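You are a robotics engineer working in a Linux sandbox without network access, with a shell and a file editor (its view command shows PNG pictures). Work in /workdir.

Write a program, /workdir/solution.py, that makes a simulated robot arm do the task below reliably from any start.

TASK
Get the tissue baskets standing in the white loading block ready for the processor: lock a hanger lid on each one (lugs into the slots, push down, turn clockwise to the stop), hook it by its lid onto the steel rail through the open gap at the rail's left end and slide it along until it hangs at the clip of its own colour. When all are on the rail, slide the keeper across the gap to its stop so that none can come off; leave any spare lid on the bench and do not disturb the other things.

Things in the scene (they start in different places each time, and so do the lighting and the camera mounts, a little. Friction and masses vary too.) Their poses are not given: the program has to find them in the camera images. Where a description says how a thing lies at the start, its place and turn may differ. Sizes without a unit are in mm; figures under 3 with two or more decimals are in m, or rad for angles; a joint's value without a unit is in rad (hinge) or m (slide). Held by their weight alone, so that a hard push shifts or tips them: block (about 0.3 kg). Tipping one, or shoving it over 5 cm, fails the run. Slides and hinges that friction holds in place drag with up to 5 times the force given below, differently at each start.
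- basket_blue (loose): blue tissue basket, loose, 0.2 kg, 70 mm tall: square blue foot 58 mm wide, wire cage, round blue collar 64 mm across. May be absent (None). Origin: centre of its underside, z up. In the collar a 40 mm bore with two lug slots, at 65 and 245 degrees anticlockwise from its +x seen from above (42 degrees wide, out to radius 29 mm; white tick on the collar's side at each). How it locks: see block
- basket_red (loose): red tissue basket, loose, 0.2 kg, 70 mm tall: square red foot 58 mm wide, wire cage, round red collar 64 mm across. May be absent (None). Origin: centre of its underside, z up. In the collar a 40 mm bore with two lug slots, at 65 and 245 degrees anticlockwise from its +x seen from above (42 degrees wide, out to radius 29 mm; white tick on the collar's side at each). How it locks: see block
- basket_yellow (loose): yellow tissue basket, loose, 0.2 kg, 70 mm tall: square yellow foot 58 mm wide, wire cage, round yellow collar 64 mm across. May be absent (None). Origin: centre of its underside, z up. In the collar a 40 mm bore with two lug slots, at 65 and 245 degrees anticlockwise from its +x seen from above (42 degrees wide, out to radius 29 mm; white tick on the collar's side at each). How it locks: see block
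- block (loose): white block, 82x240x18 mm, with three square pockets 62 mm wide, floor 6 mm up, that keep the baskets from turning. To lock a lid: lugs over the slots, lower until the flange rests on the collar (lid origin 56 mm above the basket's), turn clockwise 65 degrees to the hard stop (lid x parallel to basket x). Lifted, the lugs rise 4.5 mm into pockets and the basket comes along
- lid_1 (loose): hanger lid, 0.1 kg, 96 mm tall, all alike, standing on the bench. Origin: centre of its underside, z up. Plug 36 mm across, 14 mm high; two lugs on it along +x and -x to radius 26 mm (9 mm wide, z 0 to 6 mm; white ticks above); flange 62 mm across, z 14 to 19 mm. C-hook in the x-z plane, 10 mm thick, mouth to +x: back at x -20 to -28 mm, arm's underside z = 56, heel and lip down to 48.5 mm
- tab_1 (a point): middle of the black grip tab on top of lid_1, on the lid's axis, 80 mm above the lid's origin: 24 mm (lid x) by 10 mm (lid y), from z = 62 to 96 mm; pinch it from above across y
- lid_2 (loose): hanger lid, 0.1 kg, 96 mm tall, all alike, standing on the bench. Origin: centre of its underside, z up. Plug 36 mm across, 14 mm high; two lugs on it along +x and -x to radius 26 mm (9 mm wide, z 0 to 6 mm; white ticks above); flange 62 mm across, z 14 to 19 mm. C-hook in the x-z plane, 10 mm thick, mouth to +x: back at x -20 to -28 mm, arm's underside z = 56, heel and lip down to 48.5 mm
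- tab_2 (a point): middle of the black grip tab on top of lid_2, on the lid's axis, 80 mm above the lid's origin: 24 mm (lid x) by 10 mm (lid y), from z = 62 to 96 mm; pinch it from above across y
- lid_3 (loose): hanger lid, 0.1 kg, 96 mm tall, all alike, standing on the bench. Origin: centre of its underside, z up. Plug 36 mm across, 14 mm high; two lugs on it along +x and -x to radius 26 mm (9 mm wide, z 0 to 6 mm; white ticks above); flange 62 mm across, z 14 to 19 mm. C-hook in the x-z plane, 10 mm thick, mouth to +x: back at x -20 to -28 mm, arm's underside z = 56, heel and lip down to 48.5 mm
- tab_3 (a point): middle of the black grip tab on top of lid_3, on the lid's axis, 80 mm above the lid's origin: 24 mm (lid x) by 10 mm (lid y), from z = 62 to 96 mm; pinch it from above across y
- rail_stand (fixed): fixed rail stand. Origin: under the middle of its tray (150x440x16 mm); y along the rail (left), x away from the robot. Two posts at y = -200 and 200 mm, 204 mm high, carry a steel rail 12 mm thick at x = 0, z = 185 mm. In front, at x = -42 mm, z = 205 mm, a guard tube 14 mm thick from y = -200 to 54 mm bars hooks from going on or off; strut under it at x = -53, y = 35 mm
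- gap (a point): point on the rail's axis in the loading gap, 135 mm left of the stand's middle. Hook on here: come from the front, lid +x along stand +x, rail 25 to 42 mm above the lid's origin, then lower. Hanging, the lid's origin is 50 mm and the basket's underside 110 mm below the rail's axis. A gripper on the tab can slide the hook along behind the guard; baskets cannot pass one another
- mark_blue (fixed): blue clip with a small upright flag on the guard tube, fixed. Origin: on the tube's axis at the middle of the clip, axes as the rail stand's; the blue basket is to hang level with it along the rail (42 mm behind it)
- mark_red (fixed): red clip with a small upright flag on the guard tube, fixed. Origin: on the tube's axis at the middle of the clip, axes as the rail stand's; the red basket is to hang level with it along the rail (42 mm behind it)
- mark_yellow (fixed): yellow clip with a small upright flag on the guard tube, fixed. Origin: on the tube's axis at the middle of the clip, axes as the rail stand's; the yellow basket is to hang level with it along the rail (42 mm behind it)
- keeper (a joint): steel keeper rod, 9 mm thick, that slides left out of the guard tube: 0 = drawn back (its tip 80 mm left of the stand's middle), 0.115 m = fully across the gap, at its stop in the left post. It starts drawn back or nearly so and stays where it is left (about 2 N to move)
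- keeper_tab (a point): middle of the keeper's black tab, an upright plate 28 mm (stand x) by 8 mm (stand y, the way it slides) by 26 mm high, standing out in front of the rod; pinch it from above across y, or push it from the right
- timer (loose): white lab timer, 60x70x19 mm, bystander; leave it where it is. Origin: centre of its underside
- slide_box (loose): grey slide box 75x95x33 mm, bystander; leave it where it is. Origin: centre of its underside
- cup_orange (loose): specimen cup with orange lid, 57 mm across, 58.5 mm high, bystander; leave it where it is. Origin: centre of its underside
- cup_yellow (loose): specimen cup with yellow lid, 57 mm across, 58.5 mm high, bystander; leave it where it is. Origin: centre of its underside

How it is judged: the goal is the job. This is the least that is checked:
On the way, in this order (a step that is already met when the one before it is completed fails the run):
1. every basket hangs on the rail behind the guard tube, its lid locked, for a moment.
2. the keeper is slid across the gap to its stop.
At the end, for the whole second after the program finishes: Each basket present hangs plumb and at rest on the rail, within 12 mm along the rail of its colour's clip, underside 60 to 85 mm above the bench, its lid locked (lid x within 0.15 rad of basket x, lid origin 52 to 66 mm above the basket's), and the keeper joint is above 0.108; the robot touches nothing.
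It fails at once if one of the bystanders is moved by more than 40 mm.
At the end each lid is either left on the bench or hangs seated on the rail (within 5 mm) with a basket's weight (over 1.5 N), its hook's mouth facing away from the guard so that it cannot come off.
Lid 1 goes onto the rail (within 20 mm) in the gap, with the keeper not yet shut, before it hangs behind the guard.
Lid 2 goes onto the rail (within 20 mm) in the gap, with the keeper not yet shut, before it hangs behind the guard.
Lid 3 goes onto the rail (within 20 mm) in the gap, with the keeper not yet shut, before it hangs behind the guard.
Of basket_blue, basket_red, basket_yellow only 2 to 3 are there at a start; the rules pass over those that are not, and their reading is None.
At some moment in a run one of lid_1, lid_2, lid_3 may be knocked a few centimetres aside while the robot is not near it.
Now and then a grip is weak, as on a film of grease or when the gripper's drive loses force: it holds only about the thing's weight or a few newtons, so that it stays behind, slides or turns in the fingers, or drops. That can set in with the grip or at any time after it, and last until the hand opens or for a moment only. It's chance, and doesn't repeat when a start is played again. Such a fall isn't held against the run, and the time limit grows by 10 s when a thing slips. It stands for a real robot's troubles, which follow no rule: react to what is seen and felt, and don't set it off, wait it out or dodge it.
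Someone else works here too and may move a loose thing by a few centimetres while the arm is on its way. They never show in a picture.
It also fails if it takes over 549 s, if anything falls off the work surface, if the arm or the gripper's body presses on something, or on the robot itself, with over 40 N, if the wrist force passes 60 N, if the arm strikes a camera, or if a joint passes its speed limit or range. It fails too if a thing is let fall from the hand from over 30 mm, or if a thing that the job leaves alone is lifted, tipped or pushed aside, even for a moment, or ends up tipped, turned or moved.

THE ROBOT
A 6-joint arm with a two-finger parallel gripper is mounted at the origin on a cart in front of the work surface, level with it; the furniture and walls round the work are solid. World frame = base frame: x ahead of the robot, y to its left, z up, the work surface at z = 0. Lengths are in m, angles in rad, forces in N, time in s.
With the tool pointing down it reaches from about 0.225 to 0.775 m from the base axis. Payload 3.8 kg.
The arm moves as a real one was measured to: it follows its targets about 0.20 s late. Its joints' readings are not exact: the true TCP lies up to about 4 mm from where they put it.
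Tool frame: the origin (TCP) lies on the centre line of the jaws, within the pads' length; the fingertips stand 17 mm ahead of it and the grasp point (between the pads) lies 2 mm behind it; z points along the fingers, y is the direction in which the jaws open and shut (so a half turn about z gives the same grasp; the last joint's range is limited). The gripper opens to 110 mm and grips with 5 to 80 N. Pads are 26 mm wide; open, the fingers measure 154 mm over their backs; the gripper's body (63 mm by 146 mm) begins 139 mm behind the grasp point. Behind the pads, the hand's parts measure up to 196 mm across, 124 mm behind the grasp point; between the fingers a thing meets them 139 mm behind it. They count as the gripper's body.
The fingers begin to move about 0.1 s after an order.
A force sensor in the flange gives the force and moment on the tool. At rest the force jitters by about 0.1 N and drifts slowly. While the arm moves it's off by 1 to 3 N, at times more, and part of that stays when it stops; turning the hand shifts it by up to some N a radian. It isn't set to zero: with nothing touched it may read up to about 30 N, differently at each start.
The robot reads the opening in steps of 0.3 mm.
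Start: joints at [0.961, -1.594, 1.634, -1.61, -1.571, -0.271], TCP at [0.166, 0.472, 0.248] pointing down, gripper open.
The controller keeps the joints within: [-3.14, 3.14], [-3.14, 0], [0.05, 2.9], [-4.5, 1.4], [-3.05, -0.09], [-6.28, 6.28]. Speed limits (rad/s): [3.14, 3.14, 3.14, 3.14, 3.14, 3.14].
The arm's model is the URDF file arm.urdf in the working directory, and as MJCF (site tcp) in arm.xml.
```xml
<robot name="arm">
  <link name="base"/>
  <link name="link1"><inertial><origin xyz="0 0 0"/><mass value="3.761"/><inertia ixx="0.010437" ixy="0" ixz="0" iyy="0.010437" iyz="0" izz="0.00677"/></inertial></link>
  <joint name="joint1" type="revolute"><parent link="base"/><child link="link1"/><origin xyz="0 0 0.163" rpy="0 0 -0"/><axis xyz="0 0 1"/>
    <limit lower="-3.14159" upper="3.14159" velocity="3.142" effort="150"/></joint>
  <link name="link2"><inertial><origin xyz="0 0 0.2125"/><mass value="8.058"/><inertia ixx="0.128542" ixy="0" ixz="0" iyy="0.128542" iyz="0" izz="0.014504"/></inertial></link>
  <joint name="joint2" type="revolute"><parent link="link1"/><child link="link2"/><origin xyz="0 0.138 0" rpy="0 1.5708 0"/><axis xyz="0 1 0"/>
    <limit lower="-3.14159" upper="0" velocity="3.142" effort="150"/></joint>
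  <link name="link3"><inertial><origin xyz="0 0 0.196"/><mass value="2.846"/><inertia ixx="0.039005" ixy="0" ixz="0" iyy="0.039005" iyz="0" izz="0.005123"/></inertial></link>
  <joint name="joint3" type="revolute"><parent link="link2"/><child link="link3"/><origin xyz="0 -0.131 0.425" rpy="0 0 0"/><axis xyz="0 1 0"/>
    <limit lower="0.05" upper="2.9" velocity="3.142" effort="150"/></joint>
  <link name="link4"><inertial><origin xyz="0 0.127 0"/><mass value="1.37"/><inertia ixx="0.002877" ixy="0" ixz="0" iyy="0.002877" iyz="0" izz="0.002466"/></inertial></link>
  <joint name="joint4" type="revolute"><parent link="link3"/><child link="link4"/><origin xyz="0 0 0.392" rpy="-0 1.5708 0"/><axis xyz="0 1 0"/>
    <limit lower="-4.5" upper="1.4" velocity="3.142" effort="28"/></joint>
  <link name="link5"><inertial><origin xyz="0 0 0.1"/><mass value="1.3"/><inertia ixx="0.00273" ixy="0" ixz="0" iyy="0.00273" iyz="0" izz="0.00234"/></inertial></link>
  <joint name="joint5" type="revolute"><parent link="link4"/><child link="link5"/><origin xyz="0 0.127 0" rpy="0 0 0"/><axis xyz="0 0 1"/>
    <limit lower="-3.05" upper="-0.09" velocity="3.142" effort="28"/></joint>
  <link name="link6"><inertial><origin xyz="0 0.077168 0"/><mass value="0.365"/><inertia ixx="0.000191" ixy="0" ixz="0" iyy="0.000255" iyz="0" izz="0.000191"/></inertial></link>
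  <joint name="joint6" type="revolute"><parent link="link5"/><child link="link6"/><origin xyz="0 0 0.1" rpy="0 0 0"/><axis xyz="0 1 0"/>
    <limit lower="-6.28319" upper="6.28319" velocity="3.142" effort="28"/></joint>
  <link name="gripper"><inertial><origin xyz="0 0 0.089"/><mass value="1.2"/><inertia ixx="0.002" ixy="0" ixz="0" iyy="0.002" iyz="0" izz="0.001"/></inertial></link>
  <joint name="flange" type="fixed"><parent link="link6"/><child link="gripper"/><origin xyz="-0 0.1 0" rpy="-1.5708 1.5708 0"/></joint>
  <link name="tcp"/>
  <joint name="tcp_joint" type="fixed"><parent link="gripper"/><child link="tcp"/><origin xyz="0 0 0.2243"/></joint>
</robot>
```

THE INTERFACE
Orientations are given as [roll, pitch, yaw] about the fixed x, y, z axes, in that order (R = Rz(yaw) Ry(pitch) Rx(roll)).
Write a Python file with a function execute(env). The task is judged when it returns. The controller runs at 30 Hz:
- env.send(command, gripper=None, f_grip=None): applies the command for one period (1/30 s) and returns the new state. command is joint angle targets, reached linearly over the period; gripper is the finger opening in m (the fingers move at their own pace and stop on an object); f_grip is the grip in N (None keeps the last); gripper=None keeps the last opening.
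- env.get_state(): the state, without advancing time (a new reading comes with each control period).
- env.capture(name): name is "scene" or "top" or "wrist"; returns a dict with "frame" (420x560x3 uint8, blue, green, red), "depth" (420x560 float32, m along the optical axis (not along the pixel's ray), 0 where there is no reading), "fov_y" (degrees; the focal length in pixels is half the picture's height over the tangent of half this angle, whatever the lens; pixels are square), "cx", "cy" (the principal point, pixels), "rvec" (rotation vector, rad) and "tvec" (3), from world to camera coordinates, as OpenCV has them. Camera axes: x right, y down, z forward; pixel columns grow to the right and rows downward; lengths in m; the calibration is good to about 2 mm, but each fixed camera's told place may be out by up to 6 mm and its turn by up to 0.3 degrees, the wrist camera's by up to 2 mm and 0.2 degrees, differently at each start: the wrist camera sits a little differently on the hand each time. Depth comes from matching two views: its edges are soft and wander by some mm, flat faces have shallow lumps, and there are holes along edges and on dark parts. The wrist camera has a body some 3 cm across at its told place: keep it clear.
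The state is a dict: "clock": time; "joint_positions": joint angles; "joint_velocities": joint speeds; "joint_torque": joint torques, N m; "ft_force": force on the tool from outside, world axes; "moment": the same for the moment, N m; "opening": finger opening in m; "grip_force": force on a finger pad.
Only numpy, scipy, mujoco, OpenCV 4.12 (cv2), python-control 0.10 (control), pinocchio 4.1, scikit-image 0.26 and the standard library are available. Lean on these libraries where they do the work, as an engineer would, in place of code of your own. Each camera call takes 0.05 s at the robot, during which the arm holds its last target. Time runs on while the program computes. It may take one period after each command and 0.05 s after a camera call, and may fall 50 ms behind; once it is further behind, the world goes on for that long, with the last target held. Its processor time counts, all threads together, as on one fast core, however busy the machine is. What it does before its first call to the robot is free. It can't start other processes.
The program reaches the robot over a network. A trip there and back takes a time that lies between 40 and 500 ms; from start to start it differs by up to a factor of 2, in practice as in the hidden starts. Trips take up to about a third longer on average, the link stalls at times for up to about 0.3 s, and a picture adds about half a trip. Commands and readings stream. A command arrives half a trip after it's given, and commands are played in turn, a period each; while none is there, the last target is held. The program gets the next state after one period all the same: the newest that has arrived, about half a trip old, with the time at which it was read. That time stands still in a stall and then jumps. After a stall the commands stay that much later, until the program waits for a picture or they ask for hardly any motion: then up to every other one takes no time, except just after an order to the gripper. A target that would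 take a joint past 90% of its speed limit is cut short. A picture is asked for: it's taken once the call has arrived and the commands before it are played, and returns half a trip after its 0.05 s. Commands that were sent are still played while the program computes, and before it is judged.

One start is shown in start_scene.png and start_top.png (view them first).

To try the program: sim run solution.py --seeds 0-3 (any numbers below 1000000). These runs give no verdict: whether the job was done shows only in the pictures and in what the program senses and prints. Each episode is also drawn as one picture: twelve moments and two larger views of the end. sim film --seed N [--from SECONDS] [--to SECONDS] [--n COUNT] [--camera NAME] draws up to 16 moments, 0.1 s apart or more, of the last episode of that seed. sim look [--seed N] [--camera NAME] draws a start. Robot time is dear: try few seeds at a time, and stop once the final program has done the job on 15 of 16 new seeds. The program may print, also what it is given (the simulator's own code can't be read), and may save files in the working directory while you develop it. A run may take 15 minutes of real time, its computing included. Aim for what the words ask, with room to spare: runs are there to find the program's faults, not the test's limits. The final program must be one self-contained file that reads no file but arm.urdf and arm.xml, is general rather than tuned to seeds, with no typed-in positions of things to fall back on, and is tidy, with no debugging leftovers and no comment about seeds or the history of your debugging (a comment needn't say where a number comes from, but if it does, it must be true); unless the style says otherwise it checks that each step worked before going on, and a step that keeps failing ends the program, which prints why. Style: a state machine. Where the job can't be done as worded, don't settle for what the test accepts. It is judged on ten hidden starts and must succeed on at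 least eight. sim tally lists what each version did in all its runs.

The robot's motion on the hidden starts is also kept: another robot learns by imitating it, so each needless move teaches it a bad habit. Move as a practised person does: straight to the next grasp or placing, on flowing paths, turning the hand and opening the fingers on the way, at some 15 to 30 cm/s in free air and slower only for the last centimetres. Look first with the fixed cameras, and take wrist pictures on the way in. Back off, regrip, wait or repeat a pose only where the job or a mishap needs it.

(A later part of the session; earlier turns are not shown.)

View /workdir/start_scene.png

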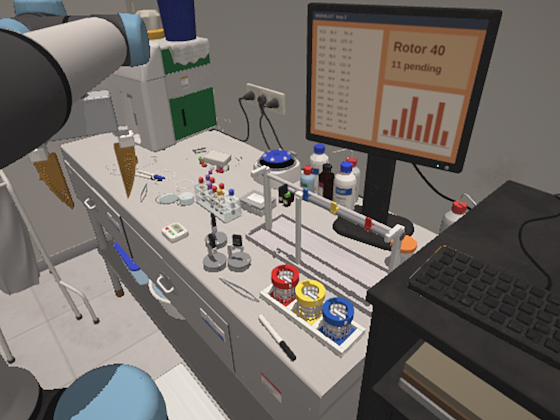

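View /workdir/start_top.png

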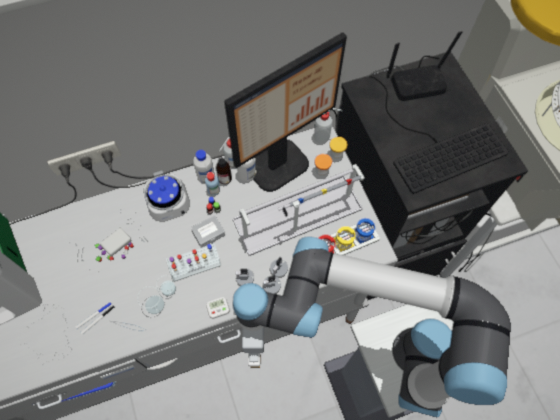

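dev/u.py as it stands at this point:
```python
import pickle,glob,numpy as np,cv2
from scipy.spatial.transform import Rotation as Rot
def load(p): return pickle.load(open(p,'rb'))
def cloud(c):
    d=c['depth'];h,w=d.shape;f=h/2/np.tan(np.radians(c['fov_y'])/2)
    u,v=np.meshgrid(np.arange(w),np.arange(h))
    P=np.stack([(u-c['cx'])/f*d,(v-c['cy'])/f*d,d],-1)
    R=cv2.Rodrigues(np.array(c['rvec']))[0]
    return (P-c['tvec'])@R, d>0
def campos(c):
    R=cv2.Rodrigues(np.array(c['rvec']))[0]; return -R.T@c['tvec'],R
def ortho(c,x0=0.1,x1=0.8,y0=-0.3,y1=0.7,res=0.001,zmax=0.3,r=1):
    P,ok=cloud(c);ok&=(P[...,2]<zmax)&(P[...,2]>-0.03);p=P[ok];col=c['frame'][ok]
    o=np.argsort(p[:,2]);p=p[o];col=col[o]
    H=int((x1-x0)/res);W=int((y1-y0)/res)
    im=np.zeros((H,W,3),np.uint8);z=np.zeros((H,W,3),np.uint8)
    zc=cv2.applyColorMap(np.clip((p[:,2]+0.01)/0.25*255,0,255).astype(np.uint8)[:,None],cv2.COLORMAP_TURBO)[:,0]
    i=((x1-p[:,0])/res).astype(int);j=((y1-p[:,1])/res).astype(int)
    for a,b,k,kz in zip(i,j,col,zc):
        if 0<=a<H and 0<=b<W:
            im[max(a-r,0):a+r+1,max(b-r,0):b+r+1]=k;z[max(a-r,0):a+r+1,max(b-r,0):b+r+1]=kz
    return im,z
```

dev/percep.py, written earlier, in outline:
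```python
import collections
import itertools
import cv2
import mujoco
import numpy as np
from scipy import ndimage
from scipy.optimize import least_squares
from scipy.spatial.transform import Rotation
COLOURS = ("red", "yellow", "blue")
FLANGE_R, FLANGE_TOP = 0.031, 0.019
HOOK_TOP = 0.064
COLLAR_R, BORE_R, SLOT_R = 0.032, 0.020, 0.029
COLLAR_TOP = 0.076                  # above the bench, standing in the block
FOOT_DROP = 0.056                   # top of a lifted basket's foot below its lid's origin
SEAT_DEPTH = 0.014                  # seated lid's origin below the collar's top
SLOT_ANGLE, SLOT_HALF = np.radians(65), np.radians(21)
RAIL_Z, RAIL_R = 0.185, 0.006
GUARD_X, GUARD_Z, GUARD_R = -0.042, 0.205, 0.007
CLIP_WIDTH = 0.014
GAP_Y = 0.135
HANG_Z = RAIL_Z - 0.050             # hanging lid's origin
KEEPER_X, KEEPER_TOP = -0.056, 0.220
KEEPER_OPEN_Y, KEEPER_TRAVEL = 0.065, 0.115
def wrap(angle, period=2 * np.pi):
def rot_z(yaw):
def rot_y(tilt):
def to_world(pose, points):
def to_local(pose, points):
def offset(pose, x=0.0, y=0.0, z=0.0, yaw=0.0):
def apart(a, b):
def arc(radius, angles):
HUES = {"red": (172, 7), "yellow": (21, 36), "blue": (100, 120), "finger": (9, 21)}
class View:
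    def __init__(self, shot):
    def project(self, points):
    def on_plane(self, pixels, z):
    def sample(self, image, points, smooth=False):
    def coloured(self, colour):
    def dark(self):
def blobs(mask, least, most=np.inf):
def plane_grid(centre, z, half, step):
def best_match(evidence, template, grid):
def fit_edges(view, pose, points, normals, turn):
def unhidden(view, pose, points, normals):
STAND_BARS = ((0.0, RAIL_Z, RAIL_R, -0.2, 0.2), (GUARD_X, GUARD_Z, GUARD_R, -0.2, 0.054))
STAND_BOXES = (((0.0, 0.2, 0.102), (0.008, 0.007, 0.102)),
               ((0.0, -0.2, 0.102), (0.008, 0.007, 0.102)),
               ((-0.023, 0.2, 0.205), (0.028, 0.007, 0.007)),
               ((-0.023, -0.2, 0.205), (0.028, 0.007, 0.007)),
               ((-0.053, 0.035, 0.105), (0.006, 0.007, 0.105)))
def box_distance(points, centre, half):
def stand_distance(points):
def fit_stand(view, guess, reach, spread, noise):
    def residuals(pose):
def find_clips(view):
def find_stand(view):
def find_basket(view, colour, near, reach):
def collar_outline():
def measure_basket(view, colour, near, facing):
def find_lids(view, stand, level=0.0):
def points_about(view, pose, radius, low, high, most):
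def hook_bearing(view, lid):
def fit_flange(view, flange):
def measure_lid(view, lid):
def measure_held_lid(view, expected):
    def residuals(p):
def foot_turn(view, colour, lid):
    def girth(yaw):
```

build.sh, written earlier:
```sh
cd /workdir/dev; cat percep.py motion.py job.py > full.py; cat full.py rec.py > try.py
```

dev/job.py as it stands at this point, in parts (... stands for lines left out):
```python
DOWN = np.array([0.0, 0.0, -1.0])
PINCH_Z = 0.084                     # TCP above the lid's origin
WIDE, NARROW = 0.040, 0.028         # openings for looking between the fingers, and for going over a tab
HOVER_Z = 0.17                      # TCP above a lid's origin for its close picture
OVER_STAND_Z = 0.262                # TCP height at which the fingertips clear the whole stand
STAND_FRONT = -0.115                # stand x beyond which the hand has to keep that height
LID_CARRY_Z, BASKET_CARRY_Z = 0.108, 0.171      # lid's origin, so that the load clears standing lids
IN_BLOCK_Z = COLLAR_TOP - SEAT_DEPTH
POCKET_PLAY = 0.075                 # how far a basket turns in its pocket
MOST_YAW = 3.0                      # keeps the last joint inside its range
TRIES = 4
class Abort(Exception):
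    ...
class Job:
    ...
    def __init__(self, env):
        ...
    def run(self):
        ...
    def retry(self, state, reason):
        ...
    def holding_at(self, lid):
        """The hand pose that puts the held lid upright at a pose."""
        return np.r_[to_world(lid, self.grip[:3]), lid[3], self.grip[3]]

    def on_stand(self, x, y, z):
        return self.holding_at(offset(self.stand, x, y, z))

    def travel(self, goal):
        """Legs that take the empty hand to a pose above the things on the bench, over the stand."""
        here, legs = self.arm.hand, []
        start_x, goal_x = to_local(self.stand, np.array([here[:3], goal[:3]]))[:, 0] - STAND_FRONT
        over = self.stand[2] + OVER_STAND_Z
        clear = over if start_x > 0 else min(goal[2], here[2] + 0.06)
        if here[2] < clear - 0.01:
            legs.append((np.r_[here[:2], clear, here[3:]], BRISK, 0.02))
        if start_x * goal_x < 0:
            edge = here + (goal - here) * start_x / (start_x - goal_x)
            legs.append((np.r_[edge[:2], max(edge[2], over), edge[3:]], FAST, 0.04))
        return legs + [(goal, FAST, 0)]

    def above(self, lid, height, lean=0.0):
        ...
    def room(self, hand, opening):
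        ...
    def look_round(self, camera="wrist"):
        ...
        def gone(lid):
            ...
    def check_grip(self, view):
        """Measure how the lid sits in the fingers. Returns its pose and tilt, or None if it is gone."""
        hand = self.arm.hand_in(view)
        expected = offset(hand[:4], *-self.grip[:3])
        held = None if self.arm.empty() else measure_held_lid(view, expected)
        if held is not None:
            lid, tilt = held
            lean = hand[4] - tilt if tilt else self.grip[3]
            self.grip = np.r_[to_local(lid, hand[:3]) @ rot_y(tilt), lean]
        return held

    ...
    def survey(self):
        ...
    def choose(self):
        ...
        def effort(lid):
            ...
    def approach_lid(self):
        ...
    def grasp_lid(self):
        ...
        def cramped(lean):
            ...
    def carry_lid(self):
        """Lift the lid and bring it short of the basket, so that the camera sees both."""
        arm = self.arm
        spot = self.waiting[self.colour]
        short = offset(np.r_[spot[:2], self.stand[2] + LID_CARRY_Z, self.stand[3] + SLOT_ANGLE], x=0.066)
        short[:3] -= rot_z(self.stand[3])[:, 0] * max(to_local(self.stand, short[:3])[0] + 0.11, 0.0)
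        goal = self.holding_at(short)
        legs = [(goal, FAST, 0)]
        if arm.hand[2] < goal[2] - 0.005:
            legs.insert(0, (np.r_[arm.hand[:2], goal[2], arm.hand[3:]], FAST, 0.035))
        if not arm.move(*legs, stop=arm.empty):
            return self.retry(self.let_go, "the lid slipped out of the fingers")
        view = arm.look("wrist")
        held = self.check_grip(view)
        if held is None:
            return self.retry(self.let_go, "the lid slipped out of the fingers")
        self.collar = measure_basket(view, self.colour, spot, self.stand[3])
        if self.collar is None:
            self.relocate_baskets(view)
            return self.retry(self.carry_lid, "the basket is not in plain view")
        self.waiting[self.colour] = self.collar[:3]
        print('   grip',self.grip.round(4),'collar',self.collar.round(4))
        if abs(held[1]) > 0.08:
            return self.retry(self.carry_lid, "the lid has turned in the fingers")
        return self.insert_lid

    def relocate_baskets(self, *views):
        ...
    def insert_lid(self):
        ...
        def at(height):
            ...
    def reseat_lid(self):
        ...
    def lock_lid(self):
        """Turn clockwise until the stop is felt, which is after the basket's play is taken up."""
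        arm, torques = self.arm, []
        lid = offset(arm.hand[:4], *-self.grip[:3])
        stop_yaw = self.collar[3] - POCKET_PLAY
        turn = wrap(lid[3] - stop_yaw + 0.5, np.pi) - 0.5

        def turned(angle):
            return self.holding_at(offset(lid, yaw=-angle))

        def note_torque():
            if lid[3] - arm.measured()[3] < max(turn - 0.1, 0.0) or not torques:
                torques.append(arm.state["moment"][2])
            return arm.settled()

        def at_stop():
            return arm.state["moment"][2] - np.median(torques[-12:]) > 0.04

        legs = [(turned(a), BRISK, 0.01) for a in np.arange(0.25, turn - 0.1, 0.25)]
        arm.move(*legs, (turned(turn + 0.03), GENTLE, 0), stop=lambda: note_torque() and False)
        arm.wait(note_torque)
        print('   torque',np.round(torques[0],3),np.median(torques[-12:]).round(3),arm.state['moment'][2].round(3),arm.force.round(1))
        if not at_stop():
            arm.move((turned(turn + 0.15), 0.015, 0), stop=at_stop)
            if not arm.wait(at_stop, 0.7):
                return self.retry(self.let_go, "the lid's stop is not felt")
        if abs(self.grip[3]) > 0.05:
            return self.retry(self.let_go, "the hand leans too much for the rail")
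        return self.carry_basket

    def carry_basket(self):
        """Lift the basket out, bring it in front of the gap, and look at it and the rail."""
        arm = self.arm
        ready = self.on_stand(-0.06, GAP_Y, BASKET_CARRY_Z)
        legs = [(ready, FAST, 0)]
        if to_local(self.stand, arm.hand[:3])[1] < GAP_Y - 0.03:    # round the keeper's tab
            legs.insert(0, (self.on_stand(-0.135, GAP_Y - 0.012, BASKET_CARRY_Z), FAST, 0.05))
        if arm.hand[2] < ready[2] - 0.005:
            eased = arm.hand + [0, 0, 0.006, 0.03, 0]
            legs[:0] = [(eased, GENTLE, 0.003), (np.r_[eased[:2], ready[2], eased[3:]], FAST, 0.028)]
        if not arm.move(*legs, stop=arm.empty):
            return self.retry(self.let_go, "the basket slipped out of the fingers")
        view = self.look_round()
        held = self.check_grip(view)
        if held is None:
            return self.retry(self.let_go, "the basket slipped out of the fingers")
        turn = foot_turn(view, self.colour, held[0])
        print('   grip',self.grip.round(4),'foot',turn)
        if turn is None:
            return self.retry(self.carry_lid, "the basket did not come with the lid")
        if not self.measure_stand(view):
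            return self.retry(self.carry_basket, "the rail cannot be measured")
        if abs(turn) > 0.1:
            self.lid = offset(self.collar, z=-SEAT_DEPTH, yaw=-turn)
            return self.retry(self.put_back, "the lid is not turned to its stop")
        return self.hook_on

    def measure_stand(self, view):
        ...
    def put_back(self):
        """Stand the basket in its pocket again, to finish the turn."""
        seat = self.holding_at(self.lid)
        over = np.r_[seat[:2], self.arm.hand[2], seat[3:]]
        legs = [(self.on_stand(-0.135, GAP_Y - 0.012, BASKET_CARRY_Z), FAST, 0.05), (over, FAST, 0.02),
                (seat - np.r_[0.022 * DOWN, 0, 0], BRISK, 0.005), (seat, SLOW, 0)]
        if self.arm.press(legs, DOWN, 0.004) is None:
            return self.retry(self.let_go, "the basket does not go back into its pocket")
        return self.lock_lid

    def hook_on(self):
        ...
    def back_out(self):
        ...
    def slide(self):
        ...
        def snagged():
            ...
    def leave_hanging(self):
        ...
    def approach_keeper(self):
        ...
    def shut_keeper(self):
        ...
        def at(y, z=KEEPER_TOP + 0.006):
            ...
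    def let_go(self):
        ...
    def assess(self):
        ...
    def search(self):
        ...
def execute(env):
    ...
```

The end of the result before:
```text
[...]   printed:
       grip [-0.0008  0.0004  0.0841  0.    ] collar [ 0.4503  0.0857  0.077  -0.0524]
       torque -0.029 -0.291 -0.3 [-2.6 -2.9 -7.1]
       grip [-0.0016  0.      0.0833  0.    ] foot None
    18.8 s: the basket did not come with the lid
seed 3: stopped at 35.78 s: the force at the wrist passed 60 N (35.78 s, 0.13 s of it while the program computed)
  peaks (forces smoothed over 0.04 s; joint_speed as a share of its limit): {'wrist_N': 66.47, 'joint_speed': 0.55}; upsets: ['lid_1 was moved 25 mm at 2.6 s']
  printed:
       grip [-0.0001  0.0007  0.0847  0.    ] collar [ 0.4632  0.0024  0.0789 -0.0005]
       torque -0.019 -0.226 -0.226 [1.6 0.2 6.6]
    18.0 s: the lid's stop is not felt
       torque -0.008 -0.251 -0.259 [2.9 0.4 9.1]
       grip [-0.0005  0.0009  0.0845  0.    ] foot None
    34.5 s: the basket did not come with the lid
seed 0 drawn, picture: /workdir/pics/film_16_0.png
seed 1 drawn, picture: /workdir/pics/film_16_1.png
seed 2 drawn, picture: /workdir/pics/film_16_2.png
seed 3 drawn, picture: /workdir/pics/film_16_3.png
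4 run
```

```bash
cd /workdir; ls -t data | head -3; sim film --seed 1 --from 17 --to 21.7 --n 8 --camera wrist; sim film --seed 2 --from 14 --to 20 --n 8 --camera scene
```

```text
run_20597_1339.pkl
run_20583_1343.pkl
run_20575_1340.pkl
picture: /workdir/pics/part_1_1.png
picture: /workdir/pics/part_2_2.png
```

View /workdir/pics/part_1_1.png

View /workdir/pics/part_2_2.png

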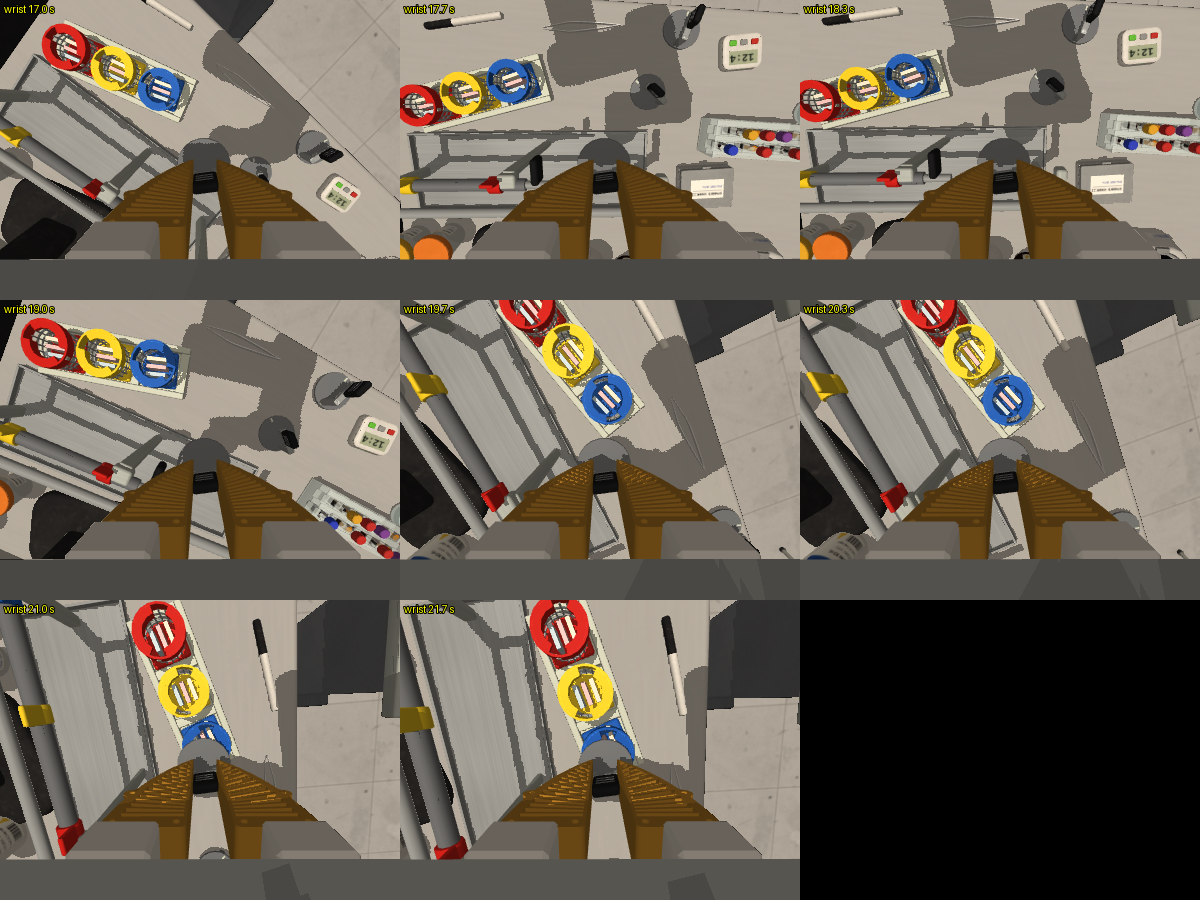

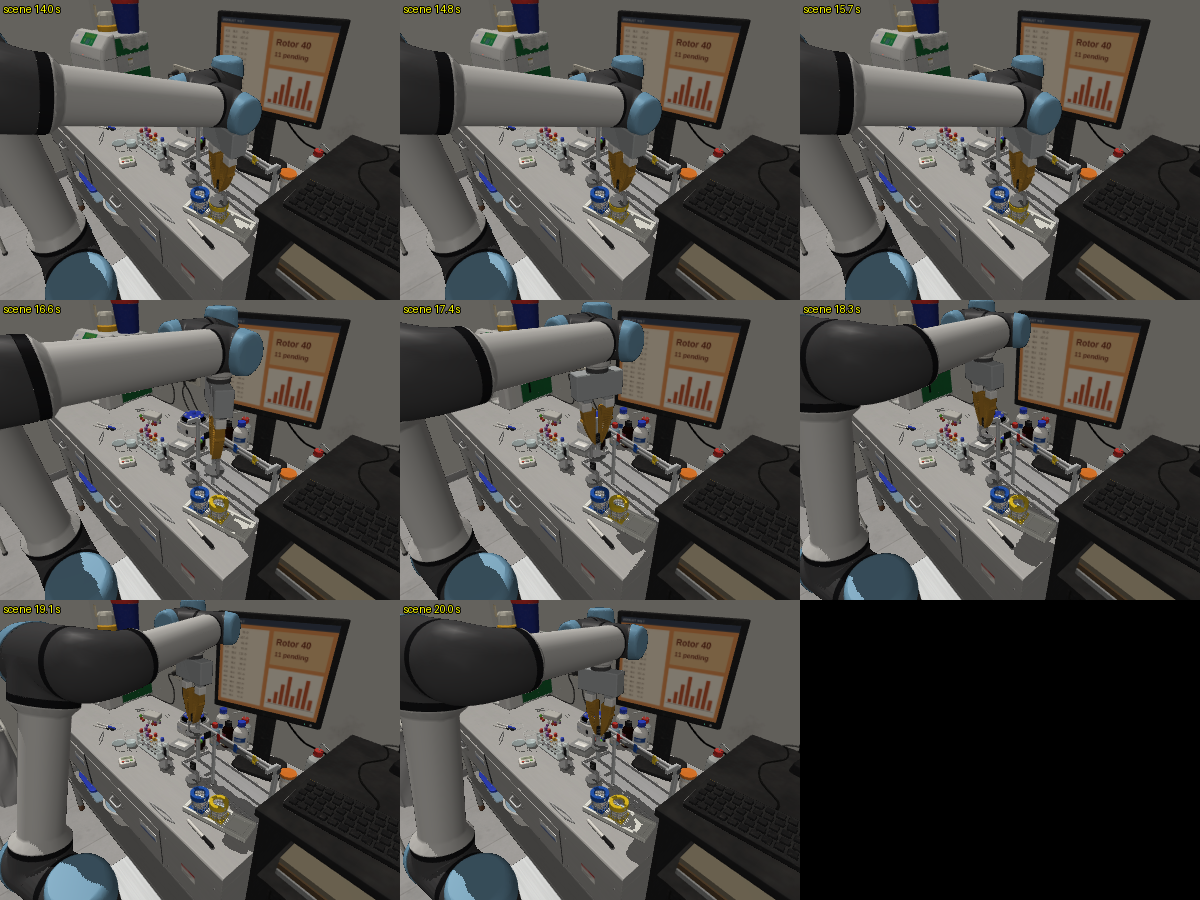

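```bash
cd /workdir/dev; python - <<'E'
s=open('job.py').read()
s=s.replace("turn = wrap(lid[3] - stop_yaw + 0.5, np.pi) - 0.5","turn = (lid[3] - stop_yaw + 0.5) % np.pi - 0.5")
s=s.replace("held = None if self.arm.empty() else measure_held_lid(view, expected)","held = measure_held_lid(view, expected) if self.arm.holding() else None")
s=s.replace('''            legs.insert(0, (np.r_[arm.hand[:2], goal[2], arm.hand[3:]], FAST, 0.035))
''','''            legs.insert(0, (np.r_[arm.hand[:2], goal[2], arm.hand[3:]], FAST, 0.035))
        elif to_local(self.stand, arm.hand[:3])[0] > -0.1:
            legs.insert(0, (self.off_the_gap(), FAST, 0.05))
''')
s=s.replace("self.on_stand(-0.135, GAP_Y - 0.012, BASKET_CARRY_Z)","self.off_the_gap()")
s=s.replace('''    def travel(self''','''    def off_the_gap(self):
        """The corner by which a load goes round the keeper's tab between the block and the gap."""
        return self.on_stand(-0.135, GAP_Y - 0.012, BASKET_CARRY_Z)

    def travel(self''').replace("GAP_Y - 0.03:    # round the keeper's tab","GAP_Y - 0.03:")
open('job.py','w').write(s)
s=open('rec.py').read()
s=s.replace("    n='data","    finally:\n        n='data")
open('rec.py','w').write(s)
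E
sh build.sh; cd ..; sim run dev/try.py --seeds 0-3
```

```text
seed 0: ran (54.79 s, 0.23 s of it while the program computed)
  peaks (forces smoothed over 0.04 s; joint_speed as a share of its limit): {'wrist_N': 36.48, 'joint_speed': 0.65}; upsets: ['lid_1 knocked at 52.8 s']
  printed:
       grip [-0.0006  0.0002  0.0842  0.    ] collar [0.4079 0.1399 0.0776 0.1995]
       torque 0.038 0.089 0.155 [-4.4 -3.5  0.6]
       grip [-0.0007  0.0004  0.0843  0.    ] foot 6.661338147750939e-16
       rail 3.9 0.1352
       hang -0.1449321097727818 -0.14159739158147744
       grip [-0.0013  0.0003  0.086   0.    ] collar [0.423  0.0659 0.0776 0.204 ]
       torque 0.041 0.196 0.272 [-6.1 -3.5 18.7]
       grip [-0.0014  0.0003  0.0883  0.    ] foot 6.661338147750939e-16
       rail 3.5 0.1349
       hang 0.01307819178527932 0.012923340573493506
       keeper 4.78622236846688 0.07861076969880139 0.17817053948729455 [-8.5 -9.9 -0.8]
       keeper 0.17825139978711665
    saved data/run_21559_1681.pkl
seed 1: ran (65.94 s, 0.28 s of it while the program computed)
  peaks (forces smoothed over 0.04 s; joint_speed as a share of its limit): {'wrist_N': 11.54, 'joint_speed': 0.63}; upsets: ['lid_2 knocked at 64.1 s']
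  printed:
       grip [-0.0014  0.0024  0.0844  0.    ] collar [0.457  0.1679 0.0789 0.134 ]
       torque 0.059 0.075 0.166 [-0.2 -1.2  4.6]
       grip [-0.0011  0.0017  0.0845  0.    ] foot 0.030000000000000693
       rail 3.6 0.1352
       hang -0.15111439714548214 -0.15177802196999646
       grip [-0.001   0.0025  0.0844  0.    ] collar [0.467  0.094  0.079  0.1307]
       torque 0.069 0.073 0.163 [-1.  -0.8  4.1]
       grip [-0.0008  0.0017  0.0844  0.    ] foot 6.661338147750939e-16
       rail 3.9 0.1353
       hang -0.07070016635130219 -0.07105323858961166
       grip [0.0001 0.0018 0.0841 0.    ] collar [0.4763 0.0196 0.0791 0.1259]
       torque 0.066 0.048 0.126 [-0.4  0.2 -0.4]
       grip [-0.      0.0022  0.086   0.    ] foot 6.661338147750939e-16
       rail 3.8 0.1352
       hang 0.020629607456933506 0.021936559459296408
       keeper 3.9067629886235395 0.06572018059794013 0.1784189868107739 [ 0.5 -5.1  3.2]
       keeper 0.1779664408706582
    saved data/run_21620_1680.pkl
seed 2: ran (47.08 s, 0.24 s of it while the program computed)
  peaks (forces smoothed over 0.04 s; joint_speed as a share of its limit): {'wrist_N': 15.78, 'joint_speed': 0.65}; upsets: ['lid_1 was moved 19 mm at 2.9 s']
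  printed:
       grip [-0.0005  0.0003  0.0841  0.    ] collar [ 0.4503  0.0857  0.0771 -0.0556]
       torque -0.034 0.014 0.129 [-2.4 -2.3  0.2]
       grip [-0.0006  0.      0.0842  0.    ] foot 0.0400000000000007
       rail 6.7 0.1356
       hang -0.16200014672012164 -0.15891303012538174
       grip [0.0001 0.0003 0.084  0.    ] collar [ 0.4542  0.1608  0.0769 -0.0553]
       torque -0.043 0.034 0.08 [-1.  -1.9  0.8]
       grip [-0.0004  0.0003  0.0842  0.    ] foot 0.030000000000000693
       rail 6.2 0.1357
       hang -0.07497500127105455 -0.07486813706755209
       keeper 4.590975486135124 0.06431581376509138 0.17834304918606272 [ -5.4 -12.7   0. ]
       keeper 0.17751325145176106
    saved data/run_21549_1687.pkl
seed 3: ran (49.09 s, 0.22 s of it while the program computed)
  peaks (forces smoothed over 0.04 s; joint_speed as a share of its limit): {'wrist_N': 14.65, 'joint_speed': 0.62}; upsets: ['lid_1 was moved 25 mm at 2.6 s', 'lid_3 knocked at 36.8 s']
  printed:
       grip [-0.0001  0.0008  0.0846  0.    ] collar [ 0.4631  0.0022  0.079  -0.0038]
       torque -0.011 0.042 0.203 [-1.2 -1.4  6.8]
       grip [-0.0004  0.0006  0.0847  0.    ] foot 6.661338147750939e-16
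       rail 3.9 0.1348
       hang -0.1509997841443903 -0.14958475253226394
       grip [0.0002 0.0006 0.0845 0.    ] collar [ 0.4638  0.1528  0.0791 -0.0018]
       torque -0.027 0.043 0.115 [-0.6 -1.2  6.4]
       grip [-0.0001  0.0009  0.0845  0.    ] foot 6.661338147750939e-16
       rail 3.5 0.1351
       hang 0.01914601767597074 0.02021295927184557
       keeper 3.725663739526486 0.07911493787416975 0.17863820005080797 [-3.  -9.6  9.3]
       keeper 0.17880405996473747
    saved data/run_21535_1686.pkl
seed 0 drawn, picture: /workdir/pics/film_20_0.png
seed 1 drawn, picture: /workdir/pics/film_20_1.png
seed 2 drawn, picture: /workdir/pics/film_20_2.png
seed 3 drawn, picture: /workdir/pics/film_20_3.png
4 run
```

View /workdir/pics/film_20_1.png

```bash
cd /workdir/dev; cat > pl.py <<'E'
import sys
from u import load
from percep import *
exec(open('motion.py').read())
import os;os.chdir('..')
d=load(sys.argv[1])
class E:
    def get_state(s):return d['log'][0][3]
a=Arm(E());L=d['log'];T=np.array([s['clock'] for *_,s in L])
t0,t1=(float(sys.argv[2]),float(sys.argv[3])) if len(sys.argv)>2 else (0,T[-1])
H=np.array([a.hand_at(s['joint_positions']) for *_,s in L]);F=np.array([s['ft_force'] for *_,s in L]);F-=np.median(F,0)
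sp=np.r_[0,np.linalg.norm(np.diff(H[:,:3],axis=0),axis=1)/np.maximum(np.diff(T),1e-2)]
ys=np.r_[0,np.diff(H[:,3])/np.maximum(np.diff(T),1e-2)]
rows=[('speed/yawrate',[sp,abs(ys)*.14],0,.35),('z',[H[:,2]],.05,.3),('F',list(F.T),-15,35),('Mz',[np.array([s['moment'][2] for *_,s in L])],-.1,.35),('open mm/grip N',[np.array([s['opening']*1000 for *_,s in L]),np.array([s['grip_force'] for *_,s in L])],0,42)]
W=2000;ims=[]
for n,cs,lo,hi in rows:
    im=np.full((200,W,3),255,np.uint8);X=lambda t:((t-t0)/(t1-t0)*W)
    for t in range(int(t0),int(t1)+1): cv2.line(im,(int(X(t)),0),(int(X(t)),200),(235,235,235) if t%5 else (190,190,190)); t%5 or cv2.putText(im,str(t),(int(X(t)),196),0,.4,(0,0,0))
    for c in d['caps']: cv2.line(im,(int(X(c[3]['clock'])),0),(int(X(c[3]['clock'])),25),(0,0,0),2)
    for c,col in zip(cs,[(0,0,220),(0,160,0),(220,0,0)]): cv2.polylines(im,[np.c_[X(T),199-(c-lo)/(hi-lo)*199].astype(np.int32)],False,col)
    cv2.putText(im,'%s %g..%g'%(n,lo,hi),(5,14),0,.5,(0,0,0));im[-1]=0;ims.append(im)
cv2.imwrite('pics/p.png',np.vstack(ims))
E
python pl.py data/run_21559_1681.pkl
```

View /workdir/pics/p.png

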